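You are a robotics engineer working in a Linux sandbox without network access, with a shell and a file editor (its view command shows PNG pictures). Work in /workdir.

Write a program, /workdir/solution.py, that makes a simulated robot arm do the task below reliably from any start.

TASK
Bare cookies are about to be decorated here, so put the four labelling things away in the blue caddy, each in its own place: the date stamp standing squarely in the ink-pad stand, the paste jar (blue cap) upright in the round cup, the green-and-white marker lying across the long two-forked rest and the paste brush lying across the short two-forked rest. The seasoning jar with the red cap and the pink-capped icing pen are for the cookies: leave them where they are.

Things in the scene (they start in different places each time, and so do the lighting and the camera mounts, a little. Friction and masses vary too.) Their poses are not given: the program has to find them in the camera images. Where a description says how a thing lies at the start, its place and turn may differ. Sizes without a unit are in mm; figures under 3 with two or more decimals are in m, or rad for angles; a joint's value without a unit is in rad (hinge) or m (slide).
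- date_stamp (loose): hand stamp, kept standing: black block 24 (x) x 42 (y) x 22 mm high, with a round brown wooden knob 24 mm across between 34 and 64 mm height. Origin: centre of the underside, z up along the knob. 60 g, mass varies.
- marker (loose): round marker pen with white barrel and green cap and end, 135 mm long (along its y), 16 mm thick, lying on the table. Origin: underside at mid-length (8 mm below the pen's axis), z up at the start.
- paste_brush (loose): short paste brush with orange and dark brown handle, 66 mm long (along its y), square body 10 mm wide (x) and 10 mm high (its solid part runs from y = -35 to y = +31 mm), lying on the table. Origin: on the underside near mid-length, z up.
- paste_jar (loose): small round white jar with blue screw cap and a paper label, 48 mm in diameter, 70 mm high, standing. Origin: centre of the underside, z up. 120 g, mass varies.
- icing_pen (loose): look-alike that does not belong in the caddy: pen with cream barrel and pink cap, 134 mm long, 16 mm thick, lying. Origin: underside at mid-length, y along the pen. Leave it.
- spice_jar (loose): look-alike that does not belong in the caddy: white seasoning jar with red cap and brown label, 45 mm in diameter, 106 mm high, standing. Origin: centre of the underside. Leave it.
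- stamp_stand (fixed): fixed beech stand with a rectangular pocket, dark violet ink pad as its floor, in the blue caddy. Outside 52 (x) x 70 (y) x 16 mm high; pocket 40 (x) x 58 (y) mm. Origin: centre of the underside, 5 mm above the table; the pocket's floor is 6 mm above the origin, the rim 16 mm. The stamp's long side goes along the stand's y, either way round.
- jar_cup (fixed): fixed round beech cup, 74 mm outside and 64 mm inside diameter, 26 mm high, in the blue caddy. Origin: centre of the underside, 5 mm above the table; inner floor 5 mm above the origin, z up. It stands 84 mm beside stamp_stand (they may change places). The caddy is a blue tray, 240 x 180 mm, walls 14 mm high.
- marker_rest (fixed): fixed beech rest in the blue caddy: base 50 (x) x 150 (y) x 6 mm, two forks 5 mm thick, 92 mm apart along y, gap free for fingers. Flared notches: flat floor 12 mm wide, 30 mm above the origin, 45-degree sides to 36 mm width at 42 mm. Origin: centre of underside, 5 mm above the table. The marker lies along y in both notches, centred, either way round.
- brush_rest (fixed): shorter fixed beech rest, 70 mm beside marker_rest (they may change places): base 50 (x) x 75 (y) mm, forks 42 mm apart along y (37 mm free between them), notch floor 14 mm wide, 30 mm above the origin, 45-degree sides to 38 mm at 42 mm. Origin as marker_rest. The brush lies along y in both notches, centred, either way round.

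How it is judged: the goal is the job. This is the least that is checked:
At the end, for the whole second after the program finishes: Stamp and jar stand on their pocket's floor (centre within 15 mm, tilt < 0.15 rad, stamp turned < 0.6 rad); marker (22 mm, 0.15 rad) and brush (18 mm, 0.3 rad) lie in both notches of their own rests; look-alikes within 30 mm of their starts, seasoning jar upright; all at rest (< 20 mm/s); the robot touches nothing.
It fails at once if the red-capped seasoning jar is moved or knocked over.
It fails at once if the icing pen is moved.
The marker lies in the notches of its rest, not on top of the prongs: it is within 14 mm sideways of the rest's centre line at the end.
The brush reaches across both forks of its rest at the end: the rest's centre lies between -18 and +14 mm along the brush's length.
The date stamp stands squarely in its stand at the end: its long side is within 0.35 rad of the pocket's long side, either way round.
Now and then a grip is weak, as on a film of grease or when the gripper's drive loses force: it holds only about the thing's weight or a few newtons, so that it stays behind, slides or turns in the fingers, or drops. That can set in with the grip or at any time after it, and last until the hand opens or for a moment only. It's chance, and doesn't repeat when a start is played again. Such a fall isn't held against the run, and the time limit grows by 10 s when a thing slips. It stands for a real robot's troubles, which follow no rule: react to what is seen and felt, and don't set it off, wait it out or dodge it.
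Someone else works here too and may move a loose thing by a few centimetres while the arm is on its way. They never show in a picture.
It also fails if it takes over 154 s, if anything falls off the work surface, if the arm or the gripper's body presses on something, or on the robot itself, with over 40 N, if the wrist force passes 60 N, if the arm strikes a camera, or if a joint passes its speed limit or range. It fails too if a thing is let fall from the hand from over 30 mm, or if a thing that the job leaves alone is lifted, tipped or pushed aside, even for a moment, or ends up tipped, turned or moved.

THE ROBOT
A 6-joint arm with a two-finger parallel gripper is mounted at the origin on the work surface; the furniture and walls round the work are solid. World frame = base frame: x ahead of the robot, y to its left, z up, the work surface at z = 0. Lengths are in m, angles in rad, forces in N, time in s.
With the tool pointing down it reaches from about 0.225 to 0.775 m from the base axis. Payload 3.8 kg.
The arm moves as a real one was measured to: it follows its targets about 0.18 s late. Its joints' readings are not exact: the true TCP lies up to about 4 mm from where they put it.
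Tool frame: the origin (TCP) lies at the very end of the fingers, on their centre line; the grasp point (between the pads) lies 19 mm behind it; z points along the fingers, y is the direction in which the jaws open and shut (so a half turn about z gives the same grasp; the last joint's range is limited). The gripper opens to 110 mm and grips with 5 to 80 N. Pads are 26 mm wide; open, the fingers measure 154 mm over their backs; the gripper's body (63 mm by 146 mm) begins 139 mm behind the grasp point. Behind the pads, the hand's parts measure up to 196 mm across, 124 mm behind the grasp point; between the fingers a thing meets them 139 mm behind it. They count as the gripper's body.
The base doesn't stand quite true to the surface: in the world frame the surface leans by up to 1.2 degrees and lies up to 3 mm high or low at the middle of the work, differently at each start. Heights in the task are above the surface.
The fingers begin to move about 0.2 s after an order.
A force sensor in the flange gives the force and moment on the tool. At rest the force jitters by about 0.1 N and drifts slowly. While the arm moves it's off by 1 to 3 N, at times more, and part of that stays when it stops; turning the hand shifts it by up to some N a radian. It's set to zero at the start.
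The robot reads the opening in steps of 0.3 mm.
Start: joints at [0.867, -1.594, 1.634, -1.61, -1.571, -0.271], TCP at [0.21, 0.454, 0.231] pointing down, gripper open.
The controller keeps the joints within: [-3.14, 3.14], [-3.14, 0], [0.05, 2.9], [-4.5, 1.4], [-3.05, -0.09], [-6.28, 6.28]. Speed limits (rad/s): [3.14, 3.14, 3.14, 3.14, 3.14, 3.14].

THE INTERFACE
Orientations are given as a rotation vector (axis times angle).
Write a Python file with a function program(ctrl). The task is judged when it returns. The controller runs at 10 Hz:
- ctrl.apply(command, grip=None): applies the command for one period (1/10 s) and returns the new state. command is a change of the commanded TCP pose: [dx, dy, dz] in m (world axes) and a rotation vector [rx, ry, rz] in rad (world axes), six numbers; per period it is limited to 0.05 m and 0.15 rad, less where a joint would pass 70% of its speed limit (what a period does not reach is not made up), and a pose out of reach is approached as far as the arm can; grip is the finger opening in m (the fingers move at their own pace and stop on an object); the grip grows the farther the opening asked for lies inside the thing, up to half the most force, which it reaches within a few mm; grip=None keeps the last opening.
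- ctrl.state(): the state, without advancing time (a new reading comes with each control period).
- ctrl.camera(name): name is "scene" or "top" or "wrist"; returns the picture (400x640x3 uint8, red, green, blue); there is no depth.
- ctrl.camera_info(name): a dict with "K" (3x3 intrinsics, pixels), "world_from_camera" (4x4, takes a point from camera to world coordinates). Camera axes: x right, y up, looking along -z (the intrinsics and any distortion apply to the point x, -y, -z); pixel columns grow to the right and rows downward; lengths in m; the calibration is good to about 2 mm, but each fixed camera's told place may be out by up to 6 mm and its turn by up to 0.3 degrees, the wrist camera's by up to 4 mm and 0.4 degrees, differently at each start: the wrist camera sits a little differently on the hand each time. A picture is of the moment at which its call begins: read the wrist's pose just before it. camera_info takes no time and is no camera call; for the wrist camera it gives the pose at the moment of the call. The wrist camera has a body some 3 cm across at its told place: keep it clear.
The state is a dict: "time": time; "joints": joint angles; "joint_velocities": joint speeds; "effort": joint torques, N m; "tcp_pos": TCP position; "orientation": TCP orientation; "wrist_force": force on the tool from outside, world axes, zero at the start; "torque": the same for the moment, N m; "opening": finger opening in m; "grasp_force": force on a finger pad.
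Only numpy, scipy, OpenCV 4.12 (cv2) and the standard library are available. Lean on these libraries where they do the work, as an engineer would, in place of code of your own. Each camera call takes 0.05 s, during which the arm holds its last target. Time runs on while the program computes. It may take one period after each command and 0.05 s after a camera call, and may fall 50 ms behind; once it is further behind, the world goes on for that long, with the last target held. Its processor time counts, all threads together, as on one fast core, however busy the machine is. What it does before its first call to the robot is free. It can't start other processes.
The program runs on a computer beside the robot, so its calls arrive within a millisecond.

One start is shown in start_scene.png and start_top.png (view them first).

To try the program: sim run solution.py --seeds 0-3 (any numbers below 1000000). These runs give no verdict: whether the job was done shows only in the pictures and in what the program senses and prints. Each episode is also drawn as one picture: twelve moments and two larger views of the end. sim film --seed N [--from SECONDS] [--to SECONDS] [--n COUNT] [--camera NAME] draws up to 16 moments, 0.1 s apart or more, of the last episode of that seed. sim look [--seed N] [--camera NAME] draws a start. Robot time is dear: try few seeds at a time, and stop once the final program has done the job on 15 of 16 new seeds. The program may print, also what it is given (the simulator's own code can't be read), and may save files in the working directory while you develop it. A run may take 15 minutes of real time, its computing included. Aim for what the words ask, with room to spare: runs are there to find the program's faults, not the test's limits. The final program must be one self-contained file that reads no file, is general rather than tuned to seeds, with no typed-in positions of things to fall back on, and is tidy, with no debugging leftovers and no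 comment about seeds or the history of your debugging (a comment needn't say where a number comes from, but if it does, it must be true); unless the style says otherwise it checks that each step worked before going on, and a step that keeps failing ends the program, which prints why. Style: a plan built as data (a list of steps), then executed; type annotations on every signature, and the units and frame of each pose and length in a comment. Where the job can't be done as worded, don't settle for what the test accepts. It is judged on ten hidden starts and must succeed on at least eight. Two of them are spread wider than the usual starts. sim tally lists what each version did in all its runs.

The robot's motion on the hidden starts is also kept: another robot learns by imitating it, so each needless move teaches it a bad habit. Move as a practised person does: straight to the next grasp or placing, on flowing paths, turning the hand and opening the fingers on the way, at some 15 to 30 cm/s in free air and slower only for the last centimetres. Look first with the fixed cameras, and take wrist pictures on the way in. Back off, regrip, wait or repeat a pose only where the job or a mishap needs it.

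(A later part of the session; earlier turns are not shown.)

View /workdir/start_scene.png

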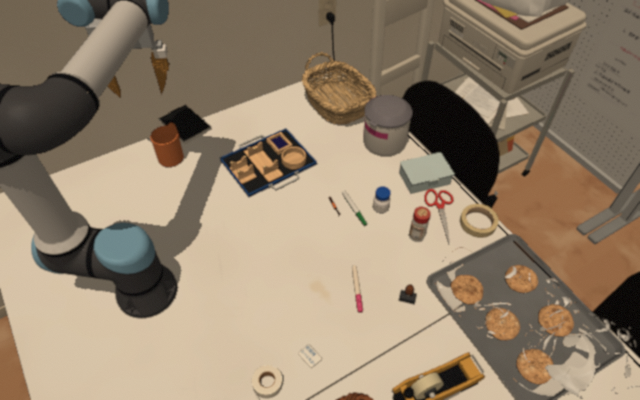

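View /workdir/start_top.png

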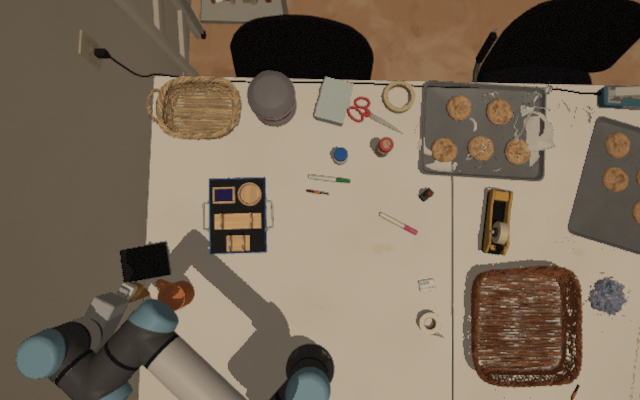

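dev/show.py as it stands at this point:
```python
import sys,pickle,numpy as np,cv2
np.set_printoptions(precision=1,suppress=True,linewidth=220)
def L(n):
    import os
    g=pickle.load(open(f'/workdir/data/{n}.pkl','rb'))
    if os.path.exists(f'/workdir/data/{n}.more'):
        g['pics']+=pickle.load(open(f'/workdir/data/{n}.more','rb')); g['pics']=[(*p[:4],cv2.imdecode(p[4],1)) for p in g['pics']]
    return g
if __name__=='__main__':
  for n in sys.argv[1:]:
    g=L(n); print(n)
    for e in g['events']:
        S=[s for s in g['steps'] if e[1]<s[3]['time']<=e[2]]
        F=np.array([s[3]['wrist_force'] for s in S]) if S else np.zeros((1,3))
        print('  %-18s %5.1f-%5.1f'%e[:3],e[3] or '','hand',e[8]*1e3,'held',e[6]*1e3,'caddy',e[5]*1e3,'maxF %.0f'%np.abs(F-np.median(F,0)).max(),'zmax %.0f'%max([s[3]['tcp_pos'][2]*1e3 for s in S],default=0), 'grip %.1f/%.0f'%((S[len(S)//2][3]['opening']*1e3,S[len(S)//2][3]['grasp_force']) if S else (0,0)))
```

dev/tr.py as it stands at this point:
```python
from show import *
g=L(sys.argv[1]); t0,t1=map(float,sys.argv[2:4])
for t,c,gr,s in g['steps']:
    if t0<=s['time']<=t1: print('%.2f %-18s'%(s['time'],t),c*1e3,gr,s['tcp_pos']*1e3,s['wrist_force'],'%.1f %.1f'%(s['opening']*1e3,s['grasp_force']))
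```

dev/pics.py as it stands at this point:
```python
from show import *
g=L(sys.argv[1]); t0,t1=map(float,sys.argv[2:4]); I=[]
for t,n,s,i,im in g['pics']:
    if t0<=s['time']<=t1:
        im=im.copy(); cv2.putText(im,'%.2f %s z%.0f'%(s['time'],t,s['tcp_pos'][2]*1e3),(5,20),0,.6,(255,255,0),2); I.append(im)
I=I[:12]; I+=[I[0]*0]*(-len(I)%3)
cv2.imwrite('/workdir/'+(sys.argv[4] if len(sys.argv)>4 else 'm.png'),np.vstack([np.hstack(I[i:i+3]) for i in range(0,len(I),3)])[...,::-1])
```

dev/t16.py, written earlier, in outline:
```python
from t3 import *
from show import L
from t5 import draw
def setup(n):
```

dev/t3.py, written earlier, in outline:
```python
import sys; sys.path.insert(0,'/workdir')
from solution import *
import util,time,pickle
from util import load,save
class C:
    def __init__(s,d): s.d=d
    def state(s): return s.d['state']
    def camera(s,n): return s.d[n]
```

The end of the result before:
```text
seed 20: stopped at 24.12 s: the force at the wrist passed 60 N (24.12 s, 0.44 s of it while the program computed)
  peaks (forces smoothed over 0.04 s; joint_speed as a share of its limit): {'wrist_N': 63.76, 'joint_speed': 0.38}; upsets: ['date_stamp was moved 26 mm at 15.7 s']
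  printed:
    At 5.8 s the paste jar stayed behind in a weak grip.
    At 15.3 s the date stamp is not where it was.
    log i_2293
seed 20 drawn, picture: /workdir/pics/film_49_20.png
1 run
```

```bash
cd /workdir/dev && python3 show.py i_2293; python3 tr.py i_2293 4.6 6.2;  python3 tr.py i_2293 12 15.6; python3 tr.py i_2293 18 25; python3 pics.py i_2293 12 18 m2.png;  python3 pics.py i_2293 20 25
```

View /workdir/m2.png

View /workdir/m.png

```text
i_2293
  Survey               0.0-  0.0  hand [ 209.7  453.9  231.1 1138.    -0. ] held [0. 0. 0. 0.] caddy [465.8 234.8   0.8  17.1] maxF 0 zmax 0 grip 0.0/0
  Pick paste jar       0.0-  4.7  hand [ 645.   -74.2   32.8 1138.     0. ] held [  0.1   0.  -30.   -0. ] caddy [465.8 234.8   0.8  17.1] maxF 2 zmax 231 grip 71.9/0
  Place paste jar      4.7-  5.8 the paste jar stayed behind in a weak grip hand [ 644.9  -74.2   61.9 1138.     0. ] held [  0.1   0.  -30.   -0. ] caddy [465.8 234.8   0.8  17.1] maxF 3 zmax 66 grip 39.6/40
  Find paste jar       5.8-  6.2  hand [ 645.   -74.2   59.5 1138.     0. ] held [  0.1   0.  -30.   -0. ] caddy [465.8 234.8   0.8  17.1] maxF 2 zmax 61 grip 57.1/0
  Pick paste jar       6.2-  7.7  hand [ 643.8  -73.7   33.3 1138.    -0. ] held [  0.    0.  -30.1   0. ] caddy [465.8 234.8   0.8  17.1] maxF 1 zmax 60 grip 71.9/0
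  Place paste jar      7.7- 11.2  hand [ 533.5  282.9   41.  1138.     0. ] held [  0.    0.  -30.1   0. ] caddy [466.1 240.9  -4.2   1.7] maxF 2 zmax 127 grip 41.0/40
  Pick date stamp     11.2- 15.3 the date stamp is not where it was hand [ 657.4 -201.6  128.1  400.4    0. ] held [  0.    0.  -30.1   0. ] caddy [466.1 240.9  -4.2   1.7] maxF 2 zmax 173 grip 39.0/0
  Find date stamp     15.3- 21.8  hand [  313.9  -516.    150.  -1599.6     0. ] held [  0.    0.  -30.1   0. ] caddy [466.1 240.9  -4.2   1.7] maxF 6 zmax 150 grip 39.0/0
  Pick date stamp     21.8- 24.0  hand [  410.9  -543.5    81.7 -3083.1   441.9] held [  0.    0.  -30.1   0. ] caddy [466.1 240.9  -4.2   1.7] maxF 20 zmax 150 grip 48.0/0
4.63 Pick paste jar     [0. 0. 0. 0. 0. 0.] 0.0 [645.  -74.2  32.8] [ 0.5 -0.2 -0.1] 46.0 2.3
4.73 Pick paste jar     [0. 0. 0. 0. 0. 0.] 0.0 [645.  -74.2  32.8] [-0.5  0.4  1.5] 43.7 40.0
4.88 Place paste jar    [0.  0.  4.6 0.  0.  0. ] 0.057679999999999995 [644.9 -74.2  32.9] [ 0.   0.5 -1.1] 43.7 40.0
4.98 Place paste jar    [ 0.   0.  11.4  0.   0.   0. ] None [644.7 -74.1  35.5] [ 0.   0.4 -1.8] 43.7 40.0
5.08 Place paste jar    [ 0.   0.  17.8  0.   0.   0. ] 0.0 [644.8 -74.1  43. ] [-0.2  0.2 -1.1] 55.4 0.0
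5.23 Place paste jar    [0. 0. 0. 0. 0. 0.] None [645.3 -74.3  59.9] [-0.1  0.2  2.1] 48.4 0.0
5.33 Place paste jar    [0. 0. 0. 0. 0. 0.] None [645.2 -74.2  64.3] [ 0.1 -0.1 -0.3] 39.6 40.0
5.48 Place paste jar    [ 0.   0.  -1.9  0.   0.   0. ] None [645.  -74.2  65.9] [-0.1 -0.4 -0.7] 36.6 37.0
5.58 Place paste jar    [ 0.  0. -2.  0.  0.  0.] None [645.  -74.2  65.3] [-0.1  0.5 -0.6] 36.6 35.9
5.68 Place paste jar    [ 0.  0. -2.  0.  0.  0.] None [644.9 -74.2  63.7] [-0.1  0.2 -0.6] 36.6 35.9
5.78 Place paste jar    [ 0.   0.  -1.2  0.   0.   0. ] None [644.9 -74.2  61.9] [-0.5  0.2 -0.5] 36.6 35.9
5.88 Find paste jar     [0. 0. 0. 0. 0. 0.] 0.063 [645.  -74.2  60.7] [-1.8  0.5  3.7] 37.0 35.9
5.98 Find paste jar     [0. 0. 0. 0. 0. 0.] 0.063 [645.  -74.2  60.1] [-1.6  0.7  3.9] 37.0 35.9
6.08 Find paste jar     [0. 0. 0. 0. 0. 0.] 0.063 [645.  -74.2  59.7] [-0.1  0.1  0. ] 57.1 0.0
6.18 Find paste jar     [0. 0. 0. 0. 0. 0.] 0.063 [645.  -74.2  59.5] [-0.1  0.   0.1] 62.2 0.0
12.08 Pick date stamp    [  6.7 -26.2   7.2   0.    0.  -26.5] 0.039 [540.8 256.6 127. ] [-0.2  1.5  1.2] 44.4 0.0
12.18 Pick date stamp    [  6.8 -26.7   5.1   0.    0.  -34.9] 0.039 [546.6 234.5 136.4] [-0.4  0.7 -0.7] 39.6 0.0
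12.28 Pick date stamp    [  6.9 -26.9   3.8   0.    0.  -42.1] 0.039 [553.1 209.5 143.3] [ 0.3 -0.1  0.1] 39.0 0.0
12.38 Pick date stamp    [  6.9 -27.    2.9   0.    0.  -48. ] 0.039 [559.8 183.3 148.3] [0.6 0.2 0.5] 39.0 0.0
12.48 Pick date stamp    [  6.9 -27.    2.3   0.    0.  -52.5] 0.039 [566.7 156.6 152. ] [ 0.1  0.4 -1.5] 39.0 0.0
12.58 Pick date stamp    [  6.9 -27.    2.3   0.    0.  -55.8] 0.039 [573.5 129.7 154.9] [0.1 0.1 0.1] 39.0 0.0
12.68 Pick date stamp    [  6.9 -27.    2.3   0.    0.  -57.7] 0.039 [580.4 102.8 157.3] [ 0.6 -0.4 -1.1] 39.0 0.0
12.78 Pick date stamp    [  6.9 -27.    2.3   0.    0.  -58.4] 0.039 [587.3  75.8 159.7] [ 1.   1.2 -0.7] 39.0 0.0
12.88 Pick date stamp    [  6.9 -27.    2.3   0.    0.  -57.7] 0.039 [594.2  48.8 162. ] [ 1.1  0.6 -0.2] 39.0 0.0
12.98 Pick date stamp    [  6.9 -27.    2.3   0.    0.  -55.7] 0.039 [601.1  21.8 164.3] [ 2.1 -0.1  0.9] 39.0 0.0
13.08 Pick date stamp    [  6.9 -27.    2.3   0.    0.  -52.5] 0.039 [608.1  -5.3 166.6] [ 1.2  1.1 -0. ] 39.0 0.0
13.18 Pick date stamp    [  6.9 -27.1   1.8   0.    0.  -47.9] 0.039 [615.  -32.3 168.8] [ 1.5  0.9 -0.3] 39.0 0.0
13.28 Pick date stamp    [  6.9 -27.1   0.9   0.    0.  -42. ] 0.039 [621.9 -59.3 170.9] [2.5 0.2 0.2] 39.0 0.0
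13.43 Pick date stamp    [  6.9 -27.1  -0.4   0.    0.  -34.9] 0.039 [630.7 -94.9 172.6] [ 1.9 -1.2  0.7] 39.0 0.0
13.53 Pick date stamp    [  6.9 -27.   -2.6   0.    0.  -26.4] 0.039 [ 636.4 -116.7  172.8] [2.2 0.3 0.6] 39.0 0.0
13.68 Pick date stamp    [  5.9 -23.1  -6.    0.    0.  -15.2] 0.039 [ 644.6 -149.5  170.7] [ 2.  -0.1  0.4] 39.0 0.0
13.78 Pick date stamp    [  3.6 -14.2  -9.6   0.    0.   -5.8] 0.039 [ 649.5 -168.4  167.1] [ 3.  -1.1  1.2] 39.0 0.0
13.93 Pick date stamp    [  1.1  -4.2 -13.5   0.    0.   -1.3] 0.039 [ 654.7 -190.2  157.4] [ 2.4 -0.3  0.5] 39.0 0.0
14.03 Pick date stamp    [  0.   -0.  -13.1   0.    0.   -0. ] 0.039 [ 656.4 -197.1  148.4] [ 2.8 -0.8 -0.5] 39.0 0.0
14.18 Pick date stamp    [0. 0. 0. 0. 0. 0.] 0.039 [ 657.1 -200.7  133.5] [ 2.6 -0.6 -0.9] 39.0 0.0
14.28 Pick date stamp    [0. 0. 0. 0. 0. 0.] 0.039 [ 657.3 -201.3  129.9] [2.5 0.3 0. ] 39.0 0.0
14.43 Pick date stamp    [0. 0. 0. 0. 0. 0.] 0.039 [ 657.4 -201.5  128.4] [2.5 0.1 0.5] 39.0 0.0
14.53 Pick date stamp    [0. 0. 0. 0. 0. 0.] 0.039 [ 657.4 -201.6  128.2] [2.3 0.2 0.4] 39.0 0.0
14.68 Pick date stamp    [0. 0. 0. 0. 0. 0.] 0.039 [ 657.4 -201.6  128.1] [2.6 0.2 0.5] 39.0 0.0
14.78 Pick date stamp    [0. 0. 0. 0. 0. 0.] 0.039 [ 657.4 -201.6  128.1] [2.5 0.4 0.8] 39.0 0.0
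14.93 Pick date stamp    [0. 0. 0. 0. 0. 0.] 0.039 [ 657.4 -201.6  128.1] [2.5 0.3 0.6] 39.0 0.0
15.03 Pick date stamp    [0. 0. 0. 0. 0. 0.] 0.039 [ 657.4 -201.6  128.1] [2.5 0.6 0.3] 39.0 0.0
15.18 Pick date stamp    [0. 0. 0. 0. 0. 0.] 0.039 [ 657.4 -201.6  128.1] [2.5 0.2 0.4] 39.0 0.0
15.28 Pick date stamp    [0. 0. 0. 0. 0. 0.] 0.039 [ 657.4 -201.6  128.1] [2.5 0.1 0.6] 39.0 0.0
15.38 Find date stamp    [0. 0. 0. 0. 0. 0.] 0.039 [ 657.4 -201.6  128.1] [ 2.7 -0.3  0.7] 39.0 0.0
15.59 Find date stamp    [-3.7 -1.6  2.2  0.   0.   0. ] None [ 657.2 -201.7  128.2] [2.7 0.6 0.1] 39.0 0.0
18.09 Find date stamp    [   1.7    2.6    0.     0.     0.  -111.8] None [ 645.8 -180.2  150. ] [ 3.5 -5.2  0.6] 39.0 0.0
18.19 Find date stamp    [   2.     2.9    0.     0.     0.  -112.5] None [ 647.5 -177.8  150. ] [ 3.6 -5.8 -0. ] 39.0 0.0
18.29 Find date stamp    [   2.5    3.7    0.     0.     0.  -113.8] None [ 649.3 -175.1  150. ] [ 4.  -6.2 -0.3] 39.0 0.0
18.39 Find date stamp    [  3.9   5.7   0.    0.    0.  -99.3] None [ 651.6 -171.8  150.1] [ 3.2 -7.1 -0.3] 39.0 0.0
18.49 Find date stamp    [ 1.5  2.1  0.   0.  -0.  -8.9] None [ 654.5 -167.5  150.1] [ 3.3 -6.6  1.1] 39.0 0.0
18.59 Find date stamp    [0. 0. 0. 0. 0. 0.] None [ 656.8 -164.   150.1] [ 3.1 -5.8  0.2] 39.0 0.0
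18.69 Find date stamp    [0. 0. 0. 0. 0. 0.] None [ 657.9 -162.5  150. ] [ 3.2 -6.8  0.2] 39.0 0.0
18.79 Find date stamp    [0. 0. 0. 0. 0. 0.] None [ 658.3 -161.9  150. ] [ 2.8 -6.7 -0.2] 39.0 0.0
18.89 Find date stamp    [0. 0. 0. 0. 0. 0.] None [ 658.4 -161.7  150. ] [ 3.  -6.2  0. ] 39.0 0.0
18.99 Find date stamp    [0. 0. 0. 0. 0. 0.] None [ 658.4 -161.7  150. ] [ 3.2 -6.3 -0. ] 39.0 0.0
19.30 Find date stamp    [-3.2 -3.3 -0.   0.   0.   0. ] None [ 658.2 -161.9  150. ] [ 3.6 -6.   0.2] 39.0 0.0
19.40 Find date stamp    [-8.  -8.2 -0.  -0.   0.  -0. ] None [ 656.3 -163.8  150. ] [ 3.2 -5.7  0.4] 39.0 0.0
19.50 Find date stamp    [-12.9 -13.3  -0.   -0.    0.   -0. ] None [ 651.1 -169.3  150. ] [ 3.9 -5.3 -0.3] 39.0 0.0
19.60 Find date stamp    [-17.7 -18.2  -0.   -0.    0.    0. ] None [ 641.5 -179.3  150. ] [ 4.9 -5.4  0.4] 39.0 0.0
19.70 Find date stamp    [-19.5 -20.1  -0.   -0.    0.   -0. ] None [ 627.4 -194.1  150.1] [ 3.9 -5.3 -0.5] 39.0 0.0
19.80 Find date stamp    [-19.5 -20.1  -0.   -0.    0.    0. ] None [ 610.2 -212.2  150.2] [ 4.  -6.1  0.7] 39.0 0.0
19.90 Find date stamp    [-19.5 -20.1  -0.   -0.    0.    0. ] None [ 591.5 -231.6  150.2] [ 3.1 -6.1  0.5] 39.0 0.0
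20.00 Find date stamp    [-19.5 -20.1  -0.   -0.    0.    0. ] None [ 572.2 -251.5  150.2] [ 3.7 -5.7 -0.6] 39.0 0.0
20.10 Find date stamp    [-19.5 -20.1  -0.   -0.    0.   -0. ] None [ 552.8 -271.5  150.2] [ 2.6 -6.4  0.5] 39.0 0.0
20.20 Find date stamp    [-19.5 -20.1  -0.   -0.    0.    0. ] None [ 533.3 -291.5  150.2] [ 3.5 -6.6 -0.6] 39.0 0.0
20.30 Find date stamp    [-19.5 -20.1  -0.   -0.    0.   -0. ] None [ 513.8 -311.6  150.1] [ 2.7 -5.1  0.3] 39.0 0.0
20.40 Find date stamp    [-19.5 -20.1  -0.   -0.    0.    0. ] None [ 494.3 -331.6  150.1] [ 1.9 -5.8  0.3] 39.0 0.0
20.50 Find date stamp    [-19.5 -20.1  -0.   -0.    0.   -0. ] None [ 474.8 -351.6  150.1] [ 3.5 -6.  -0.5] 39.0 0.0
20.60 Find date stamp    [-19.5 -20.1  -0.   -0.    0.    0. ] None [ 455.3 -371.7  150.1] [ 3.  -6.1 -0.3] 39.0 0.0
20.70 Find date stamp    [-19.5 -20.1  -0.   -0.    0.    0. ] None [ 435.9 -391.7  150.1] [ 2.7 -7.4 -0.2] 39.0 0.0
20.80 Find date stamp    [-19.5 -20.1  -0.   -0.    0.    0. ] None [ 416.4 -411.8  150. ] [ 4.1 -6.  -0.7] 39.0 0.0
20.90 Find date stamp    [-19.5 -20.1  -0.   -0.    0.    0. ] None [ 396.9 -431.8  150. ] [ 1.3 -7.2  0.2] 39.0 0.0
21.00 Find date stamp    [-18.9 -19.5  -0.   -0.    0.   -0. ] None [ 377.4 -451.8  150. ] [ 3.  -7.1  0.4] 39.0 0.0
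21.10 Find date stamp    [-14.7 -15.1  -0.   -0.    0.    0. ] None [ 358.4 -471.3  150. ] [ 3.3 -7.2  1. ] 39.0 0.0
21.20 Find date stamp    [ -9.9 -10.1  -0.   -0.    0.   -0. ] None [ 341.7 -488.3  150. ] [ 1.3 -6.8 -0.2] 39.0 0.0
21.30 Find date stamp    [-4.5 -4.6 -0.  -0.   0.  -0. ] None [ 328.7 -501.3  150. ] [ 2.6 -6.6  0.9] 39.0 0.0
21.40 Find date stamp    [-1.1 -1.1 -0.  -0.   0.   0. ] None [ 320.4 -509.5  149.9] [ 2.2 -7.4  0.3] 39.0 0.0
21.50 Find date stamp    [0. 0. 0. 0. 0. 0.] None [ 316.3 -513.7  150. ] [ 2.7 -6.1 -0.2] 39.0 0.0
21.60 Find date stamp    [0. 0. 0. 0. 0. 0.] None [ 314.6 -515.3  150. ] [ 3.2 -6.2 -0.2] 39.0 0.0
21.70 Find date stamp    [0. 0. 0. 0. 0. 0.] None [ 314.1 -515.9  150. ] [ 2.9 -6.2 -0. ] 39.0 0.0
21.80 Find date stamp    [0. 0. 0. 0. 0. 0.] None [ 313.9 -516.   150. ] [ 3.2 -6.3 -0.2] 39.0 0.0
22.04 Pick date stamp    [ 4.1 -1.1 -1.7  1.7 -0.1 -5.6] 0.048 [ 314.1 -516.2  149.9] [ 2.6 -6.1 -0. ] 39.0 0.0
22.19 Pick date stamp    [ 11.1  -2.8  -3.4  17.   -1.1 -58.3] 0.048 [ 317.3 -517.1  148.7] [ 2.2 -5.4  1. ] 44.4 0.0
22.29 Pick date stamp    [   9.9   -2.7   -3.6   30.1   -4.4 -102.7] 0.048 [ 323.7 -518.7  146.8] [ 3.2 -6.1 -0.3] 47.7 0.0
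22.39 Pick date stamp    [   7.5   -2.    -2.9   29.9   -7.5 -103.5] 0.048 [ 332.3 -521.   143.8] [ 2.6 -6.8  0.4] 48.0 0.0
22.54 Pick date stamp    [   6.4   -1.8   -2.6   29.   -10.6 -103.8] 0.048 [ 342.9 -524.   139.6] [ 1.7 -6.5  1.5] 48.0 0.0
22.64 Pick date stamp    [   5.9   -1.6   -2.4   27.8  -13.6 -103.8] 0.048 [ 348.7 -525.4  137.4] [ 2.3 -6.6 -0.4] 48.0 0.0
22.74 Pick date stamp    [   5.5   -1.5   -2.3   26.2  -16.3 -103.6] 0.048 [ 354.6 -527.   135. ] [ 1.3 -7.7 -0.6] 48.0 0.0
22.89 Pick date stamp    [   5.3   -1.5   -2.3   24.3  -18.9 -103.3] 0.048 [ 361.8 -529.1  131.9] [ 1.4 -7.5 -0.4] 48.0 0.0
22.99 Pick date stamp    [   5.1   -1.4   -2.5   22.1  -21.2 -102.9] 0.048 [ 366.3 -530.3  130. ] [-0.3 -6.5 -0.2] 48.0 0.0
23.09 Pick date stamp    [   5.1   -1.4   -2.7   19.7  -23.3 -102.4] 0.048 [ 371.1 -531.6  127.6] [ 1.  -7.8 -1.4] 48.0 0.0
23.24 Pick date stamp    [   5.    -1.4   -2.9   17.2  -25.  -101.8] 0.048 [ 377.5 -533.5  124.4] [-0.5 -7.8 -0.8] 48.0 0.0
23.34 Pick date stamp    [   5.    -1.4   -3.3   14.4  -26.5 -101.1] 0.048 [ 381.8 -534.7  122.2] [-1.6 -7.5 -1.2] 48.0 0.0
23.44 Pick date stamp    [   5.1   -1.4   -3.9   11.6  -27.6 -100.5] 0.048 [ 386.4 -536.1  119.2] [-1.3 -6.8 -0.7] 48.0 0.0
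23.59 Pick date stamp    [  5.2  -1.5  -4.8   8.8 -28.4 -99.9] 0.048 [ 392.7 -537.9  114.6] [-1.9 -7.1 -0.4] 48.0 0.0
23.69 Pick date stamp    [  5.4  -1.5  -6.6   5.9 -29.1 -99.5] 0.048 [ 397.1 -539.4  111. ] [-2.8 -6.6 -0.5] 48.0 0.0
23.79 Pick date stamp    [  5.3  -1.5 -11.3   2.9 -28.4 -95.9] 0.048 [ 402.  -541.   105.4] [-3.  -6.  -1.2] 48.0 0.0
23.94 Pick date stamp    [  1.3  -0.4 -19.3   0.3  -7.2 -24.3] 0.048 [ 408.4 -542.6   93.4] [-2.7 -6.1 -0.1] 48.0 0.0
24.04 Pick date stamp    [  0.    0.  -18.9   0.    0.   -0. ] 0.048 [ 410.9 -543.5   81.7] [-6.3 -1.5 19.2] 48.0 11.1
```

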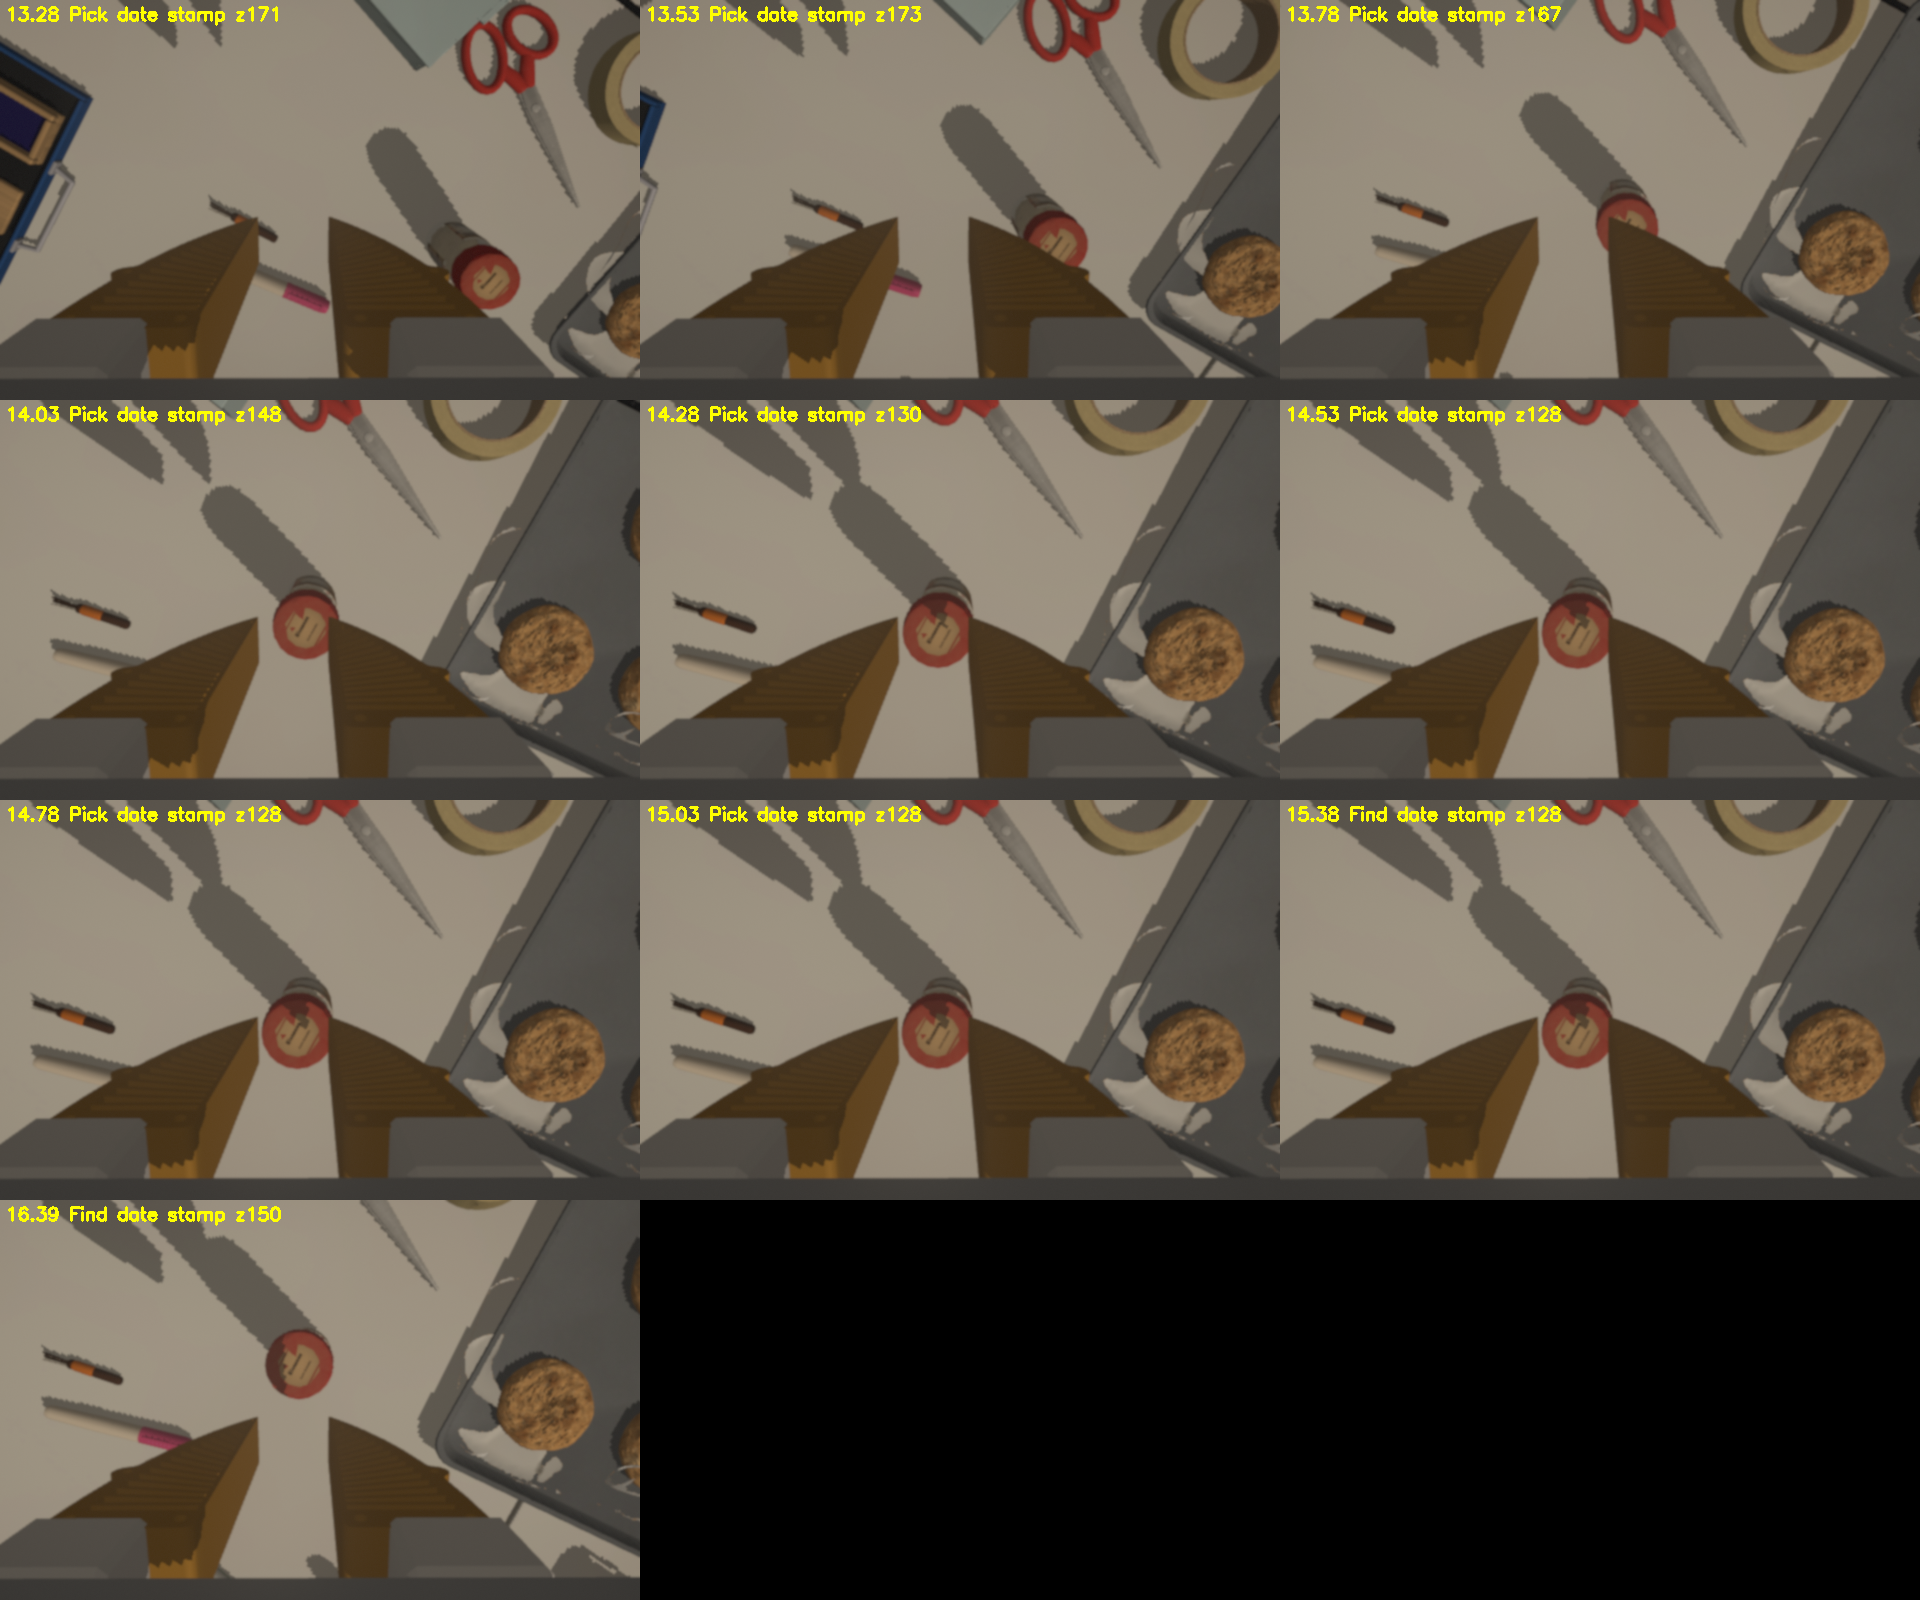

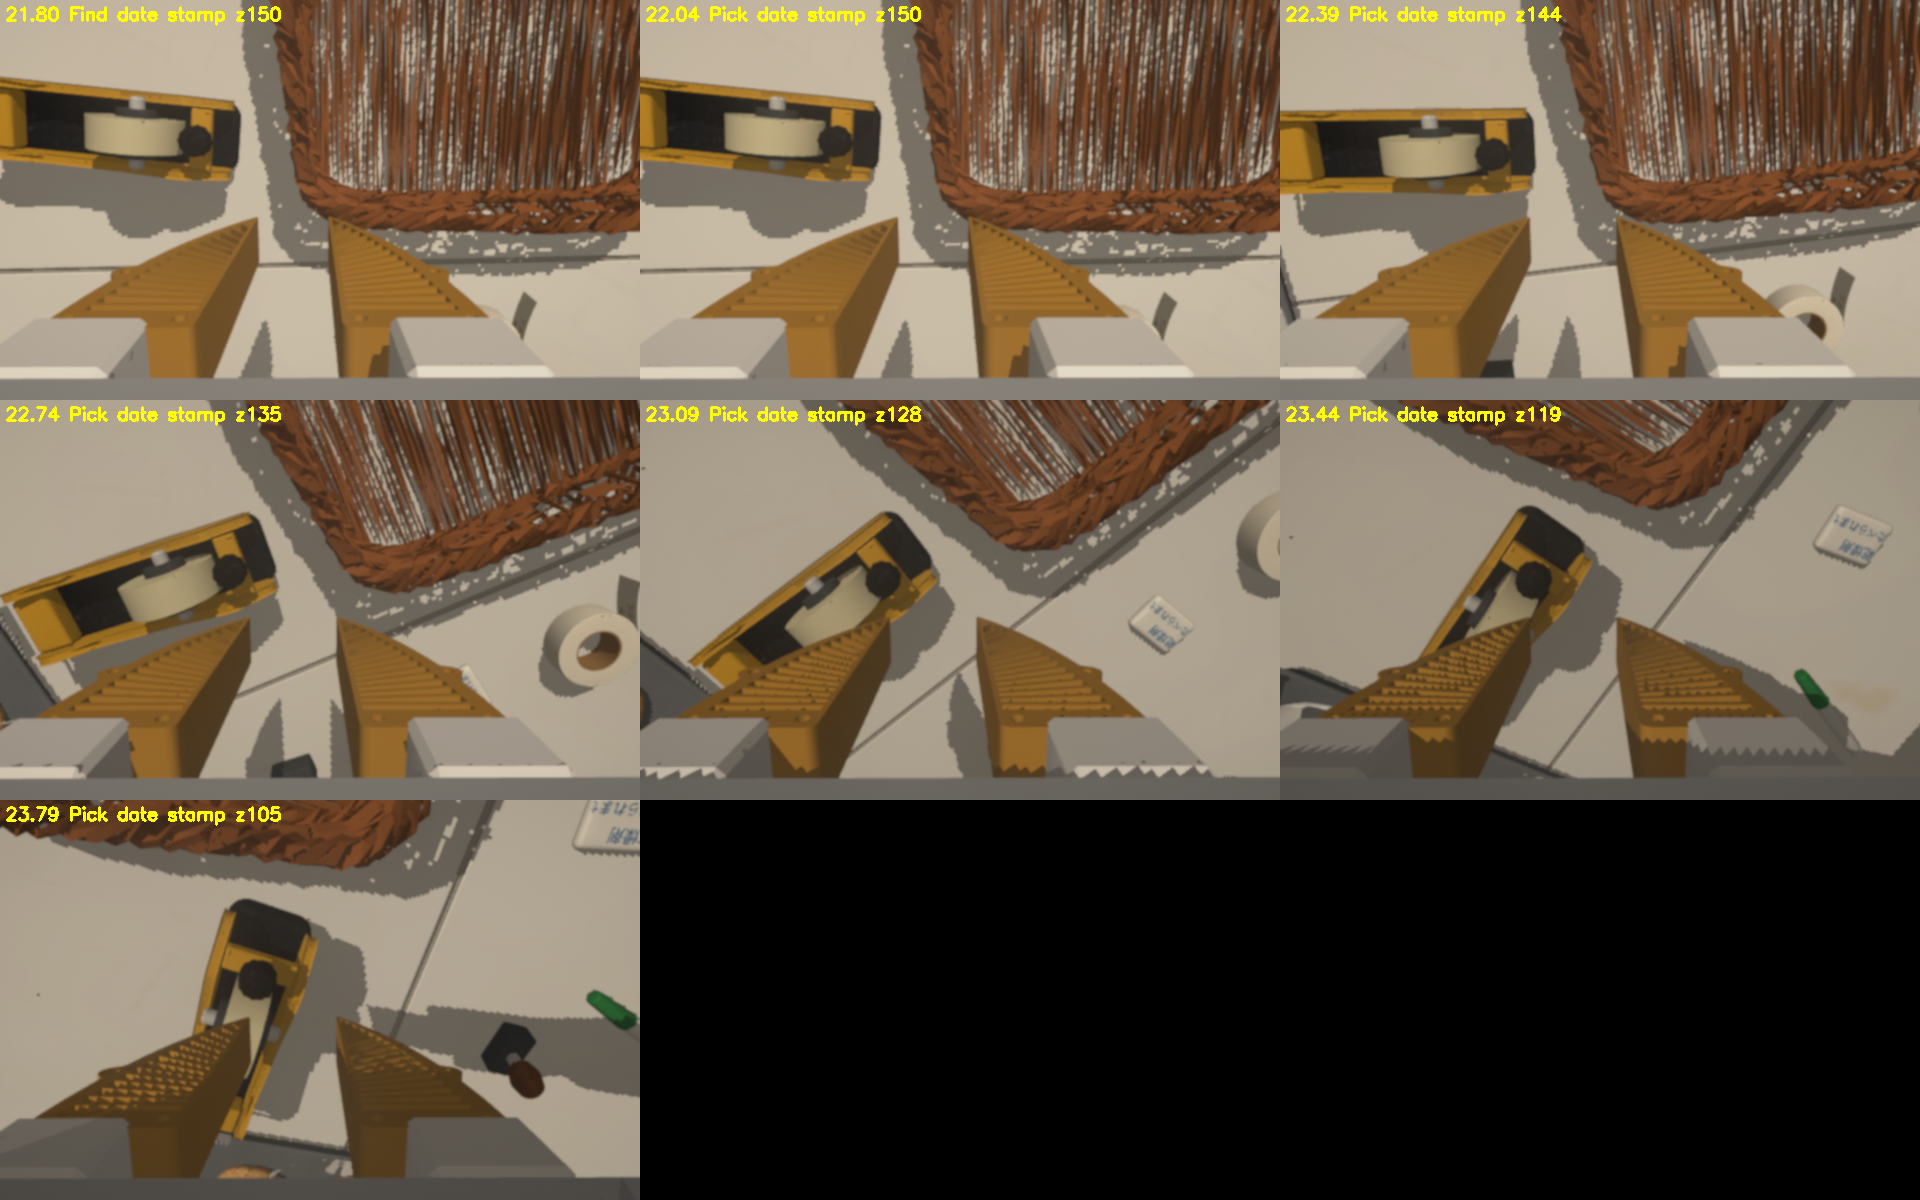

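```bash
cd /workdir/dev && cat > t31.py <<'E'
from t16 import *
np.set_printoptions(precision=2)
g,j=setup('i_2293'); top,scene=j.arm.fixed_shot('top'),j.arm.fixed_shot('scene'); m=STAMP_MODEL
def parts(sh,p): return np.array([score(sh,(m.patches[0],q),p)/max(score(sh,m.patches[:1],p),1e-6) if k else score(sh,(q,),p) for k,q in enumerate(m.patches)])
for v,p in search(top,m,WORK_MIDDLE,WORK_REACH):
    s=search(scene,m,p,.025); print('%.2f'%v,p,parts(top,p),s[:1],parts(scene,s[0][1]) if s else '')
print(search(top,m,np.array([.43,-.41,0]),.05)[:2]); print(search(scene,m,np.array([.43,-.41,0]),.05)[:2])
for sh in (top,scene):
    r=search(sh,m,np.array([.43,-.41,0]),.05)
    if r: c=sh.colours(sh.pixels(transform(r[0][1],m.patches[0].points))); print(parts(sh,r[0][1]),c,excess(c,R,G),excess(c,B,G))
I=[]
for sh,im in ((top,g['pics'][0][4]),(scene,g['pics'][1][4])):
    row=[cv2.resize(cv2.getRectSubPix(im,(60,60),tuple(sh.pixels(np.array(p)).tolist())),(400,400),interpolation=cv2.INTER_CUBIC) for p in ((.43,-.41,.03),(.657,-.2,.05))]
    I.append(np.hstack([im]+row))
save('../m.png',np.vstack(I))
E
python3 t31.py
```

View /workdir/m.png

```text
0.66 [0.23 0.52 0.   1.02] [1.   1.   0.95 0.94 0.74] [(0.20009531000042108, array([0.23, 0.48, 0.  , 0.67]))] [1.   0.95 1.   0.39 0.54]
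0.63 [ 0.66 -0.2   0.    0.32] [0.95 1.   0.81 0.96 0.85] [(0.29698460490027245, array([ 0.66, -0.19,  0.  ,  2.12]))] [0.95 0.49 0.94 0.71 0.95]
0.53 [0.26 0.46 0.   2.42] [0.98 0.93 0.87 0.91 0.73] [(0.41681556689777716, array([0.27, 0.44, 0.  , 0.32]))] [1.   1.   0.99 0.65 0.65]
0.50 [ 0.03 -0.51  0.    1.75] [1.   0.81 0.82 0.85 0.89] [] 
[(0.3462520279548552, array([ 0.47, -0.38,  0.  , -0.05]))]
[(0.9368981131580585, array([ 0.47, -0.37,  0.  ,  0.05]))]
[0.42 0.89 0.94 1.   1.  ] [[0.63 0.54 0.49]
 [0.59 0.52 0.48]
 [0.57 0.51 0.48]
 [0.59 0.51 0.47]
 [0.66 0.55 0.5 ]
 [0.64 0.54 0.49]] [0.07 0.06 0.05 0.06 0.08 0.08] [-0.04 -0.03 -0.03 -0.04 -0.04 -0.04]
[1.   1.   1.   1.   0.94] [[0.51 0.31 0.2 ]
 [0.47 0.3  0.2 ]
 [0.45 0.28 0.19]
 [0.45 0.28 0.18]
 [0.54 0.34 0.23]
 [0.52 0.32 0.21]] [0.2  0.19 0.19 0.2  0.19 0.2 ] [-0.17 -0.15 -0.14 -0.15 -0.16 -0.16]
```

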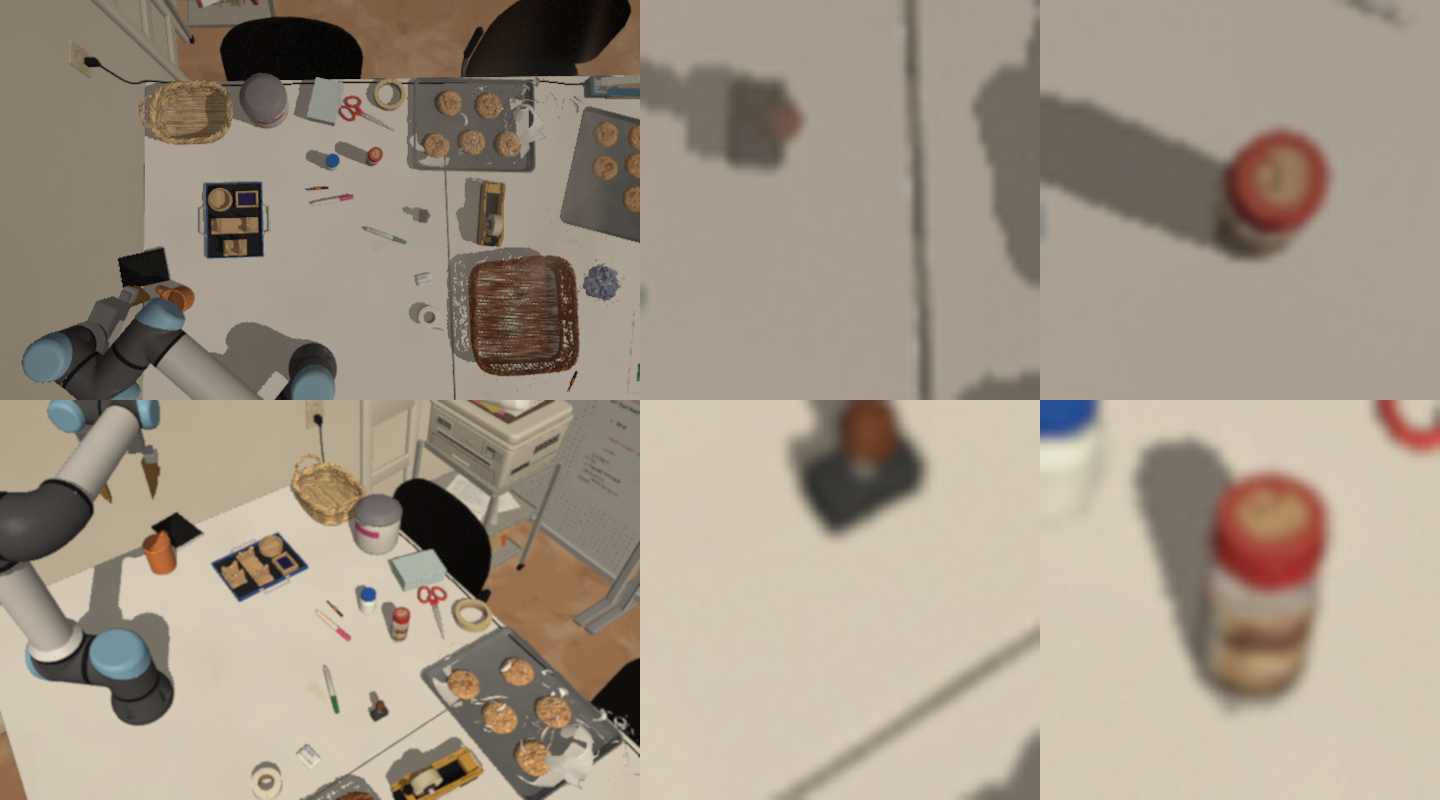

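```bash
cd /workdir && mkdir -p data/looks_scene && for s in $(seq 500 619); do f=$(sim look --seed $s --camera scene | sed 's/picture: //'); mv $f data/looks_scene/$s.png; done; cd dev; cat > reg.py <<'E'
from t3 import *
import glob
sift=cv2.SIFT_create(3000); bf=cv2.BFMatcher(); F=np.diag([1,-1,-1.])
def feats(im): return sift.detectAndCompute(cv2.normalize(cv2.cvtColor(im,cv2.COLOR_RGB2GRAY),None,0,255,cv2.NORM_MINMAX),None)
refs={}
for cam in ('top','scene'):
    refs[cam]=[]
    for k in (0,3,5,9):
        d=load(k); kp,de=feats(d[cam]); K=d[cam+'_info']['K']; T=d[cam+'_info']['world_from_camera']
        ray=(np.c_[[p.pt for p in kp],np.ones(len(kp))]@np.linalg.inv(K).T)@F@T[:3,:3].T
        P=T[:3,3]+ray*((.025-T[2,3])/ray[:,2:]); ok=(P[:,0]>.1)&(P[:,0]<.95)&(P[:,1]>-.9)&(P[:,1]<.55)
        refs[cam].append((P[ok],de[ok],K,T))
def register(im,cam):
    kp,de=feats(im); A=[];B=[]
    for P,d,K,T in refs[cam]:
        for a,b in bf.knnMatch(d,de,k=2):
            if a.distance<.75*b.distance: A.append(P[a.queryIdx]);B.append(kp[a.trainIdx].pt)
    R0=F@T[:3,:3].T
    ok,r,t,inl=cv2.solvePnPRansac(np.array(A),np.array(B),K,None,cv2.Rodrigues(R0)[0],(-R0@T[:3,3])[:,None],True,500,2.0)
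    R_=cv2.Rodrigues(r)[0]; W=np.eye(4); W[:3,:3]=R_.T@F; W[:3,3]=(-R_.T@t)[:,0]; return dict(K=K,world_from_camera=W),len(inl)
for cam in refs:
    d=load(12); i,n=register(d[cam],cam); P=np.array([[.5,0,0],[.4,-.4,0],[.5,.3,0]])
    print(cam,n,Shot(None,i['K'],i['world_from_camera']).pixels(P)-Shot(None,d[cam+'_info']['K'],d[cam+'_info']['world_from_camera']).pixels(P))
base=load(0); out={}
for s in range(500,620):
    d=dict(base); ns=[]
    for cam,dr in (('top','looks'),('scene','looks_scene')):
        d[cam]=cv2.imread(f'../data/{dr}/{s}.png')[...,::-1].copy(); d[cam+'_info'],n=register(d[cam],cam); ns.append(n)
    if min(ns)<40: print(s,ns)
    pickle.dump(d,open(f'../data/start_{s}.pkl','wb'))
from show import L
g=L('i_2293'); d={}
for t,nm,s,i,im in g['pics'][:3]: d[nm]=im; d[nm+'_info']=i; d['state']=s
pickle.dump(d,open('../data/start_20.pkl','wb'))
E
python3 reg.py; sed -n '/^def search/,/^def swung/p;/^def locate/,/^def calibrate/p' ../solution.py
```

```text
top 246 [[-0.4  0.9]
 [ 0.4  0.4]
 [-0.4  1.5]]
scene 112 [[-3.1  9.8]
 [-1.4  2. ]
 [-2.7 16.4]]
510 [61, 25]
600 [55, 22]
def search(shot: Shot, model: Model, centre: Array, reach: float) -> list[tuple[float, Array]]:
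    """Likely (score, pose) pairs, best first, within `reach` (m) of `centre` (m) and at its height."""
    cell = 3 * MM
    anchor = model.patches[0].points.mean(axis=0)
    points, rgb = shot.plan_view(centre[:3] + (0, 0, anchor[2]), reach + np.hypot(*anchor[:2]), cell)
    match = np.nan_to_num(model.patches[0].colour(rgb))
    size = np.linalg.norm(model.patches[0].points.std(axis=0)) / cell
    spots = cv2.GaussianBlur(match, (0, 0), size) - cv2.blur(match, (int(7 * size) | 1,) * 2)
    radius = np.hypot(points[..., 0], points[..., 1])
    peaks = ((spots == cv2.dilate(spots, np.ones((5, 5)))) & (spots > 0.04)
             & (radius > ARM_REACH[0]) & (radius < ARM_REACH[1]))
    if not peaks.any():
        return []
    promise = spots * (0.05 + cv2.blur(np.nan_to_num(bare(rgb)), (21, 21)) ** 2)
    candidates = points[peaks][np.argsort(-promise[peaks])[:30]]

    def about_anchor(tries: Array) -> Array:
        return np.concatenate([transform(tries, -anchor[None])[..., 0, :], tries[..., 3:]], axis=-1)

    def best_of(tries: Array) -> tuple[Array, Array]:
        scores = score(shot, model.patches, about_anchor(tries))
        rows = np.argsort(-scores.max(axis=1))[:4]
        return tries[rows, scores[rows].argmax(axis=1)], scores[rows].max(axis=1)

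    turns = np.arange(0, max(model.period, 0.1), np.pi / 18)[:, None] * (0, 0, 0, 1)
    best, scores = best_of(np.pad(candidates, ((0, 0), (0, 1)))[:, None] + turns)
    nudges = np.array([(x, y, 0, yaw) for x in (0, -1, 1) for y in (0, -1, 1) for yaw in (0, -1, 1)])
    nudges = nudges * (cell, cell, 0, 0.1 * bool(model.period))
    for step in (1.5, 1.0, 0.5):
        best, scores = best_of(best[:, None] + nudges * step)
    return [(float(value), pose) for value, pose in zip(scores, about_anchor(best)) if value > 0.08]


def swung(model: Model, pose: Array, angle: float) -> Array:
def locate(top: Shot, scene: Shot, model: Model, least_score: float) -> Array | None:
    """The best world pose on the work surface in the top view, as the scene view bears out."""
    ranked = []
    for value, pose in search(top, model, WORK_MIDDLE, WORK_REACH)[:3]:
        second = search(scene, model, pose, 0.025)
        ranked.append((value * (0.4 + 0.6 * (second[0][0] if second else 0)), pose))
    value, pose = max(ranked, key=lambda pair: pair[0], default=(0, None))
    if value < least_score:
        return None
    if model.pale_body is not None:
        poses = both_ways(model, pose, np.linspace(-0.24, 0.24, 17))
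        return poses[np.argmax(shading(top, model, poses) + shading(scene, model, poses))]
    return fit(top, model, roughly(pose, 0.005, MM)).estimate.pose if model.edges else pose


def find_clutter(top: Shot) -> Array:
    """Points (N, 2; m, world) covered by anything bulky, whatever its height."""
    points, rgb = top.plan_view(WORK_MIDDLE, WORK_REACH, 0.01)
    covered = (lightness(rgb) < 0.75).astype(np.uint8)
    disc = cv2.getStructuringElement(cv2.MORPH_ELLIPSE, (9, 9))
    return points[cv2.morphologyEx(covered, cv2.MORPH_OPEN, disc) > 0][:, :2]


def calibrate_mount(shot: Shot, opening: float) -> Array | None:
```

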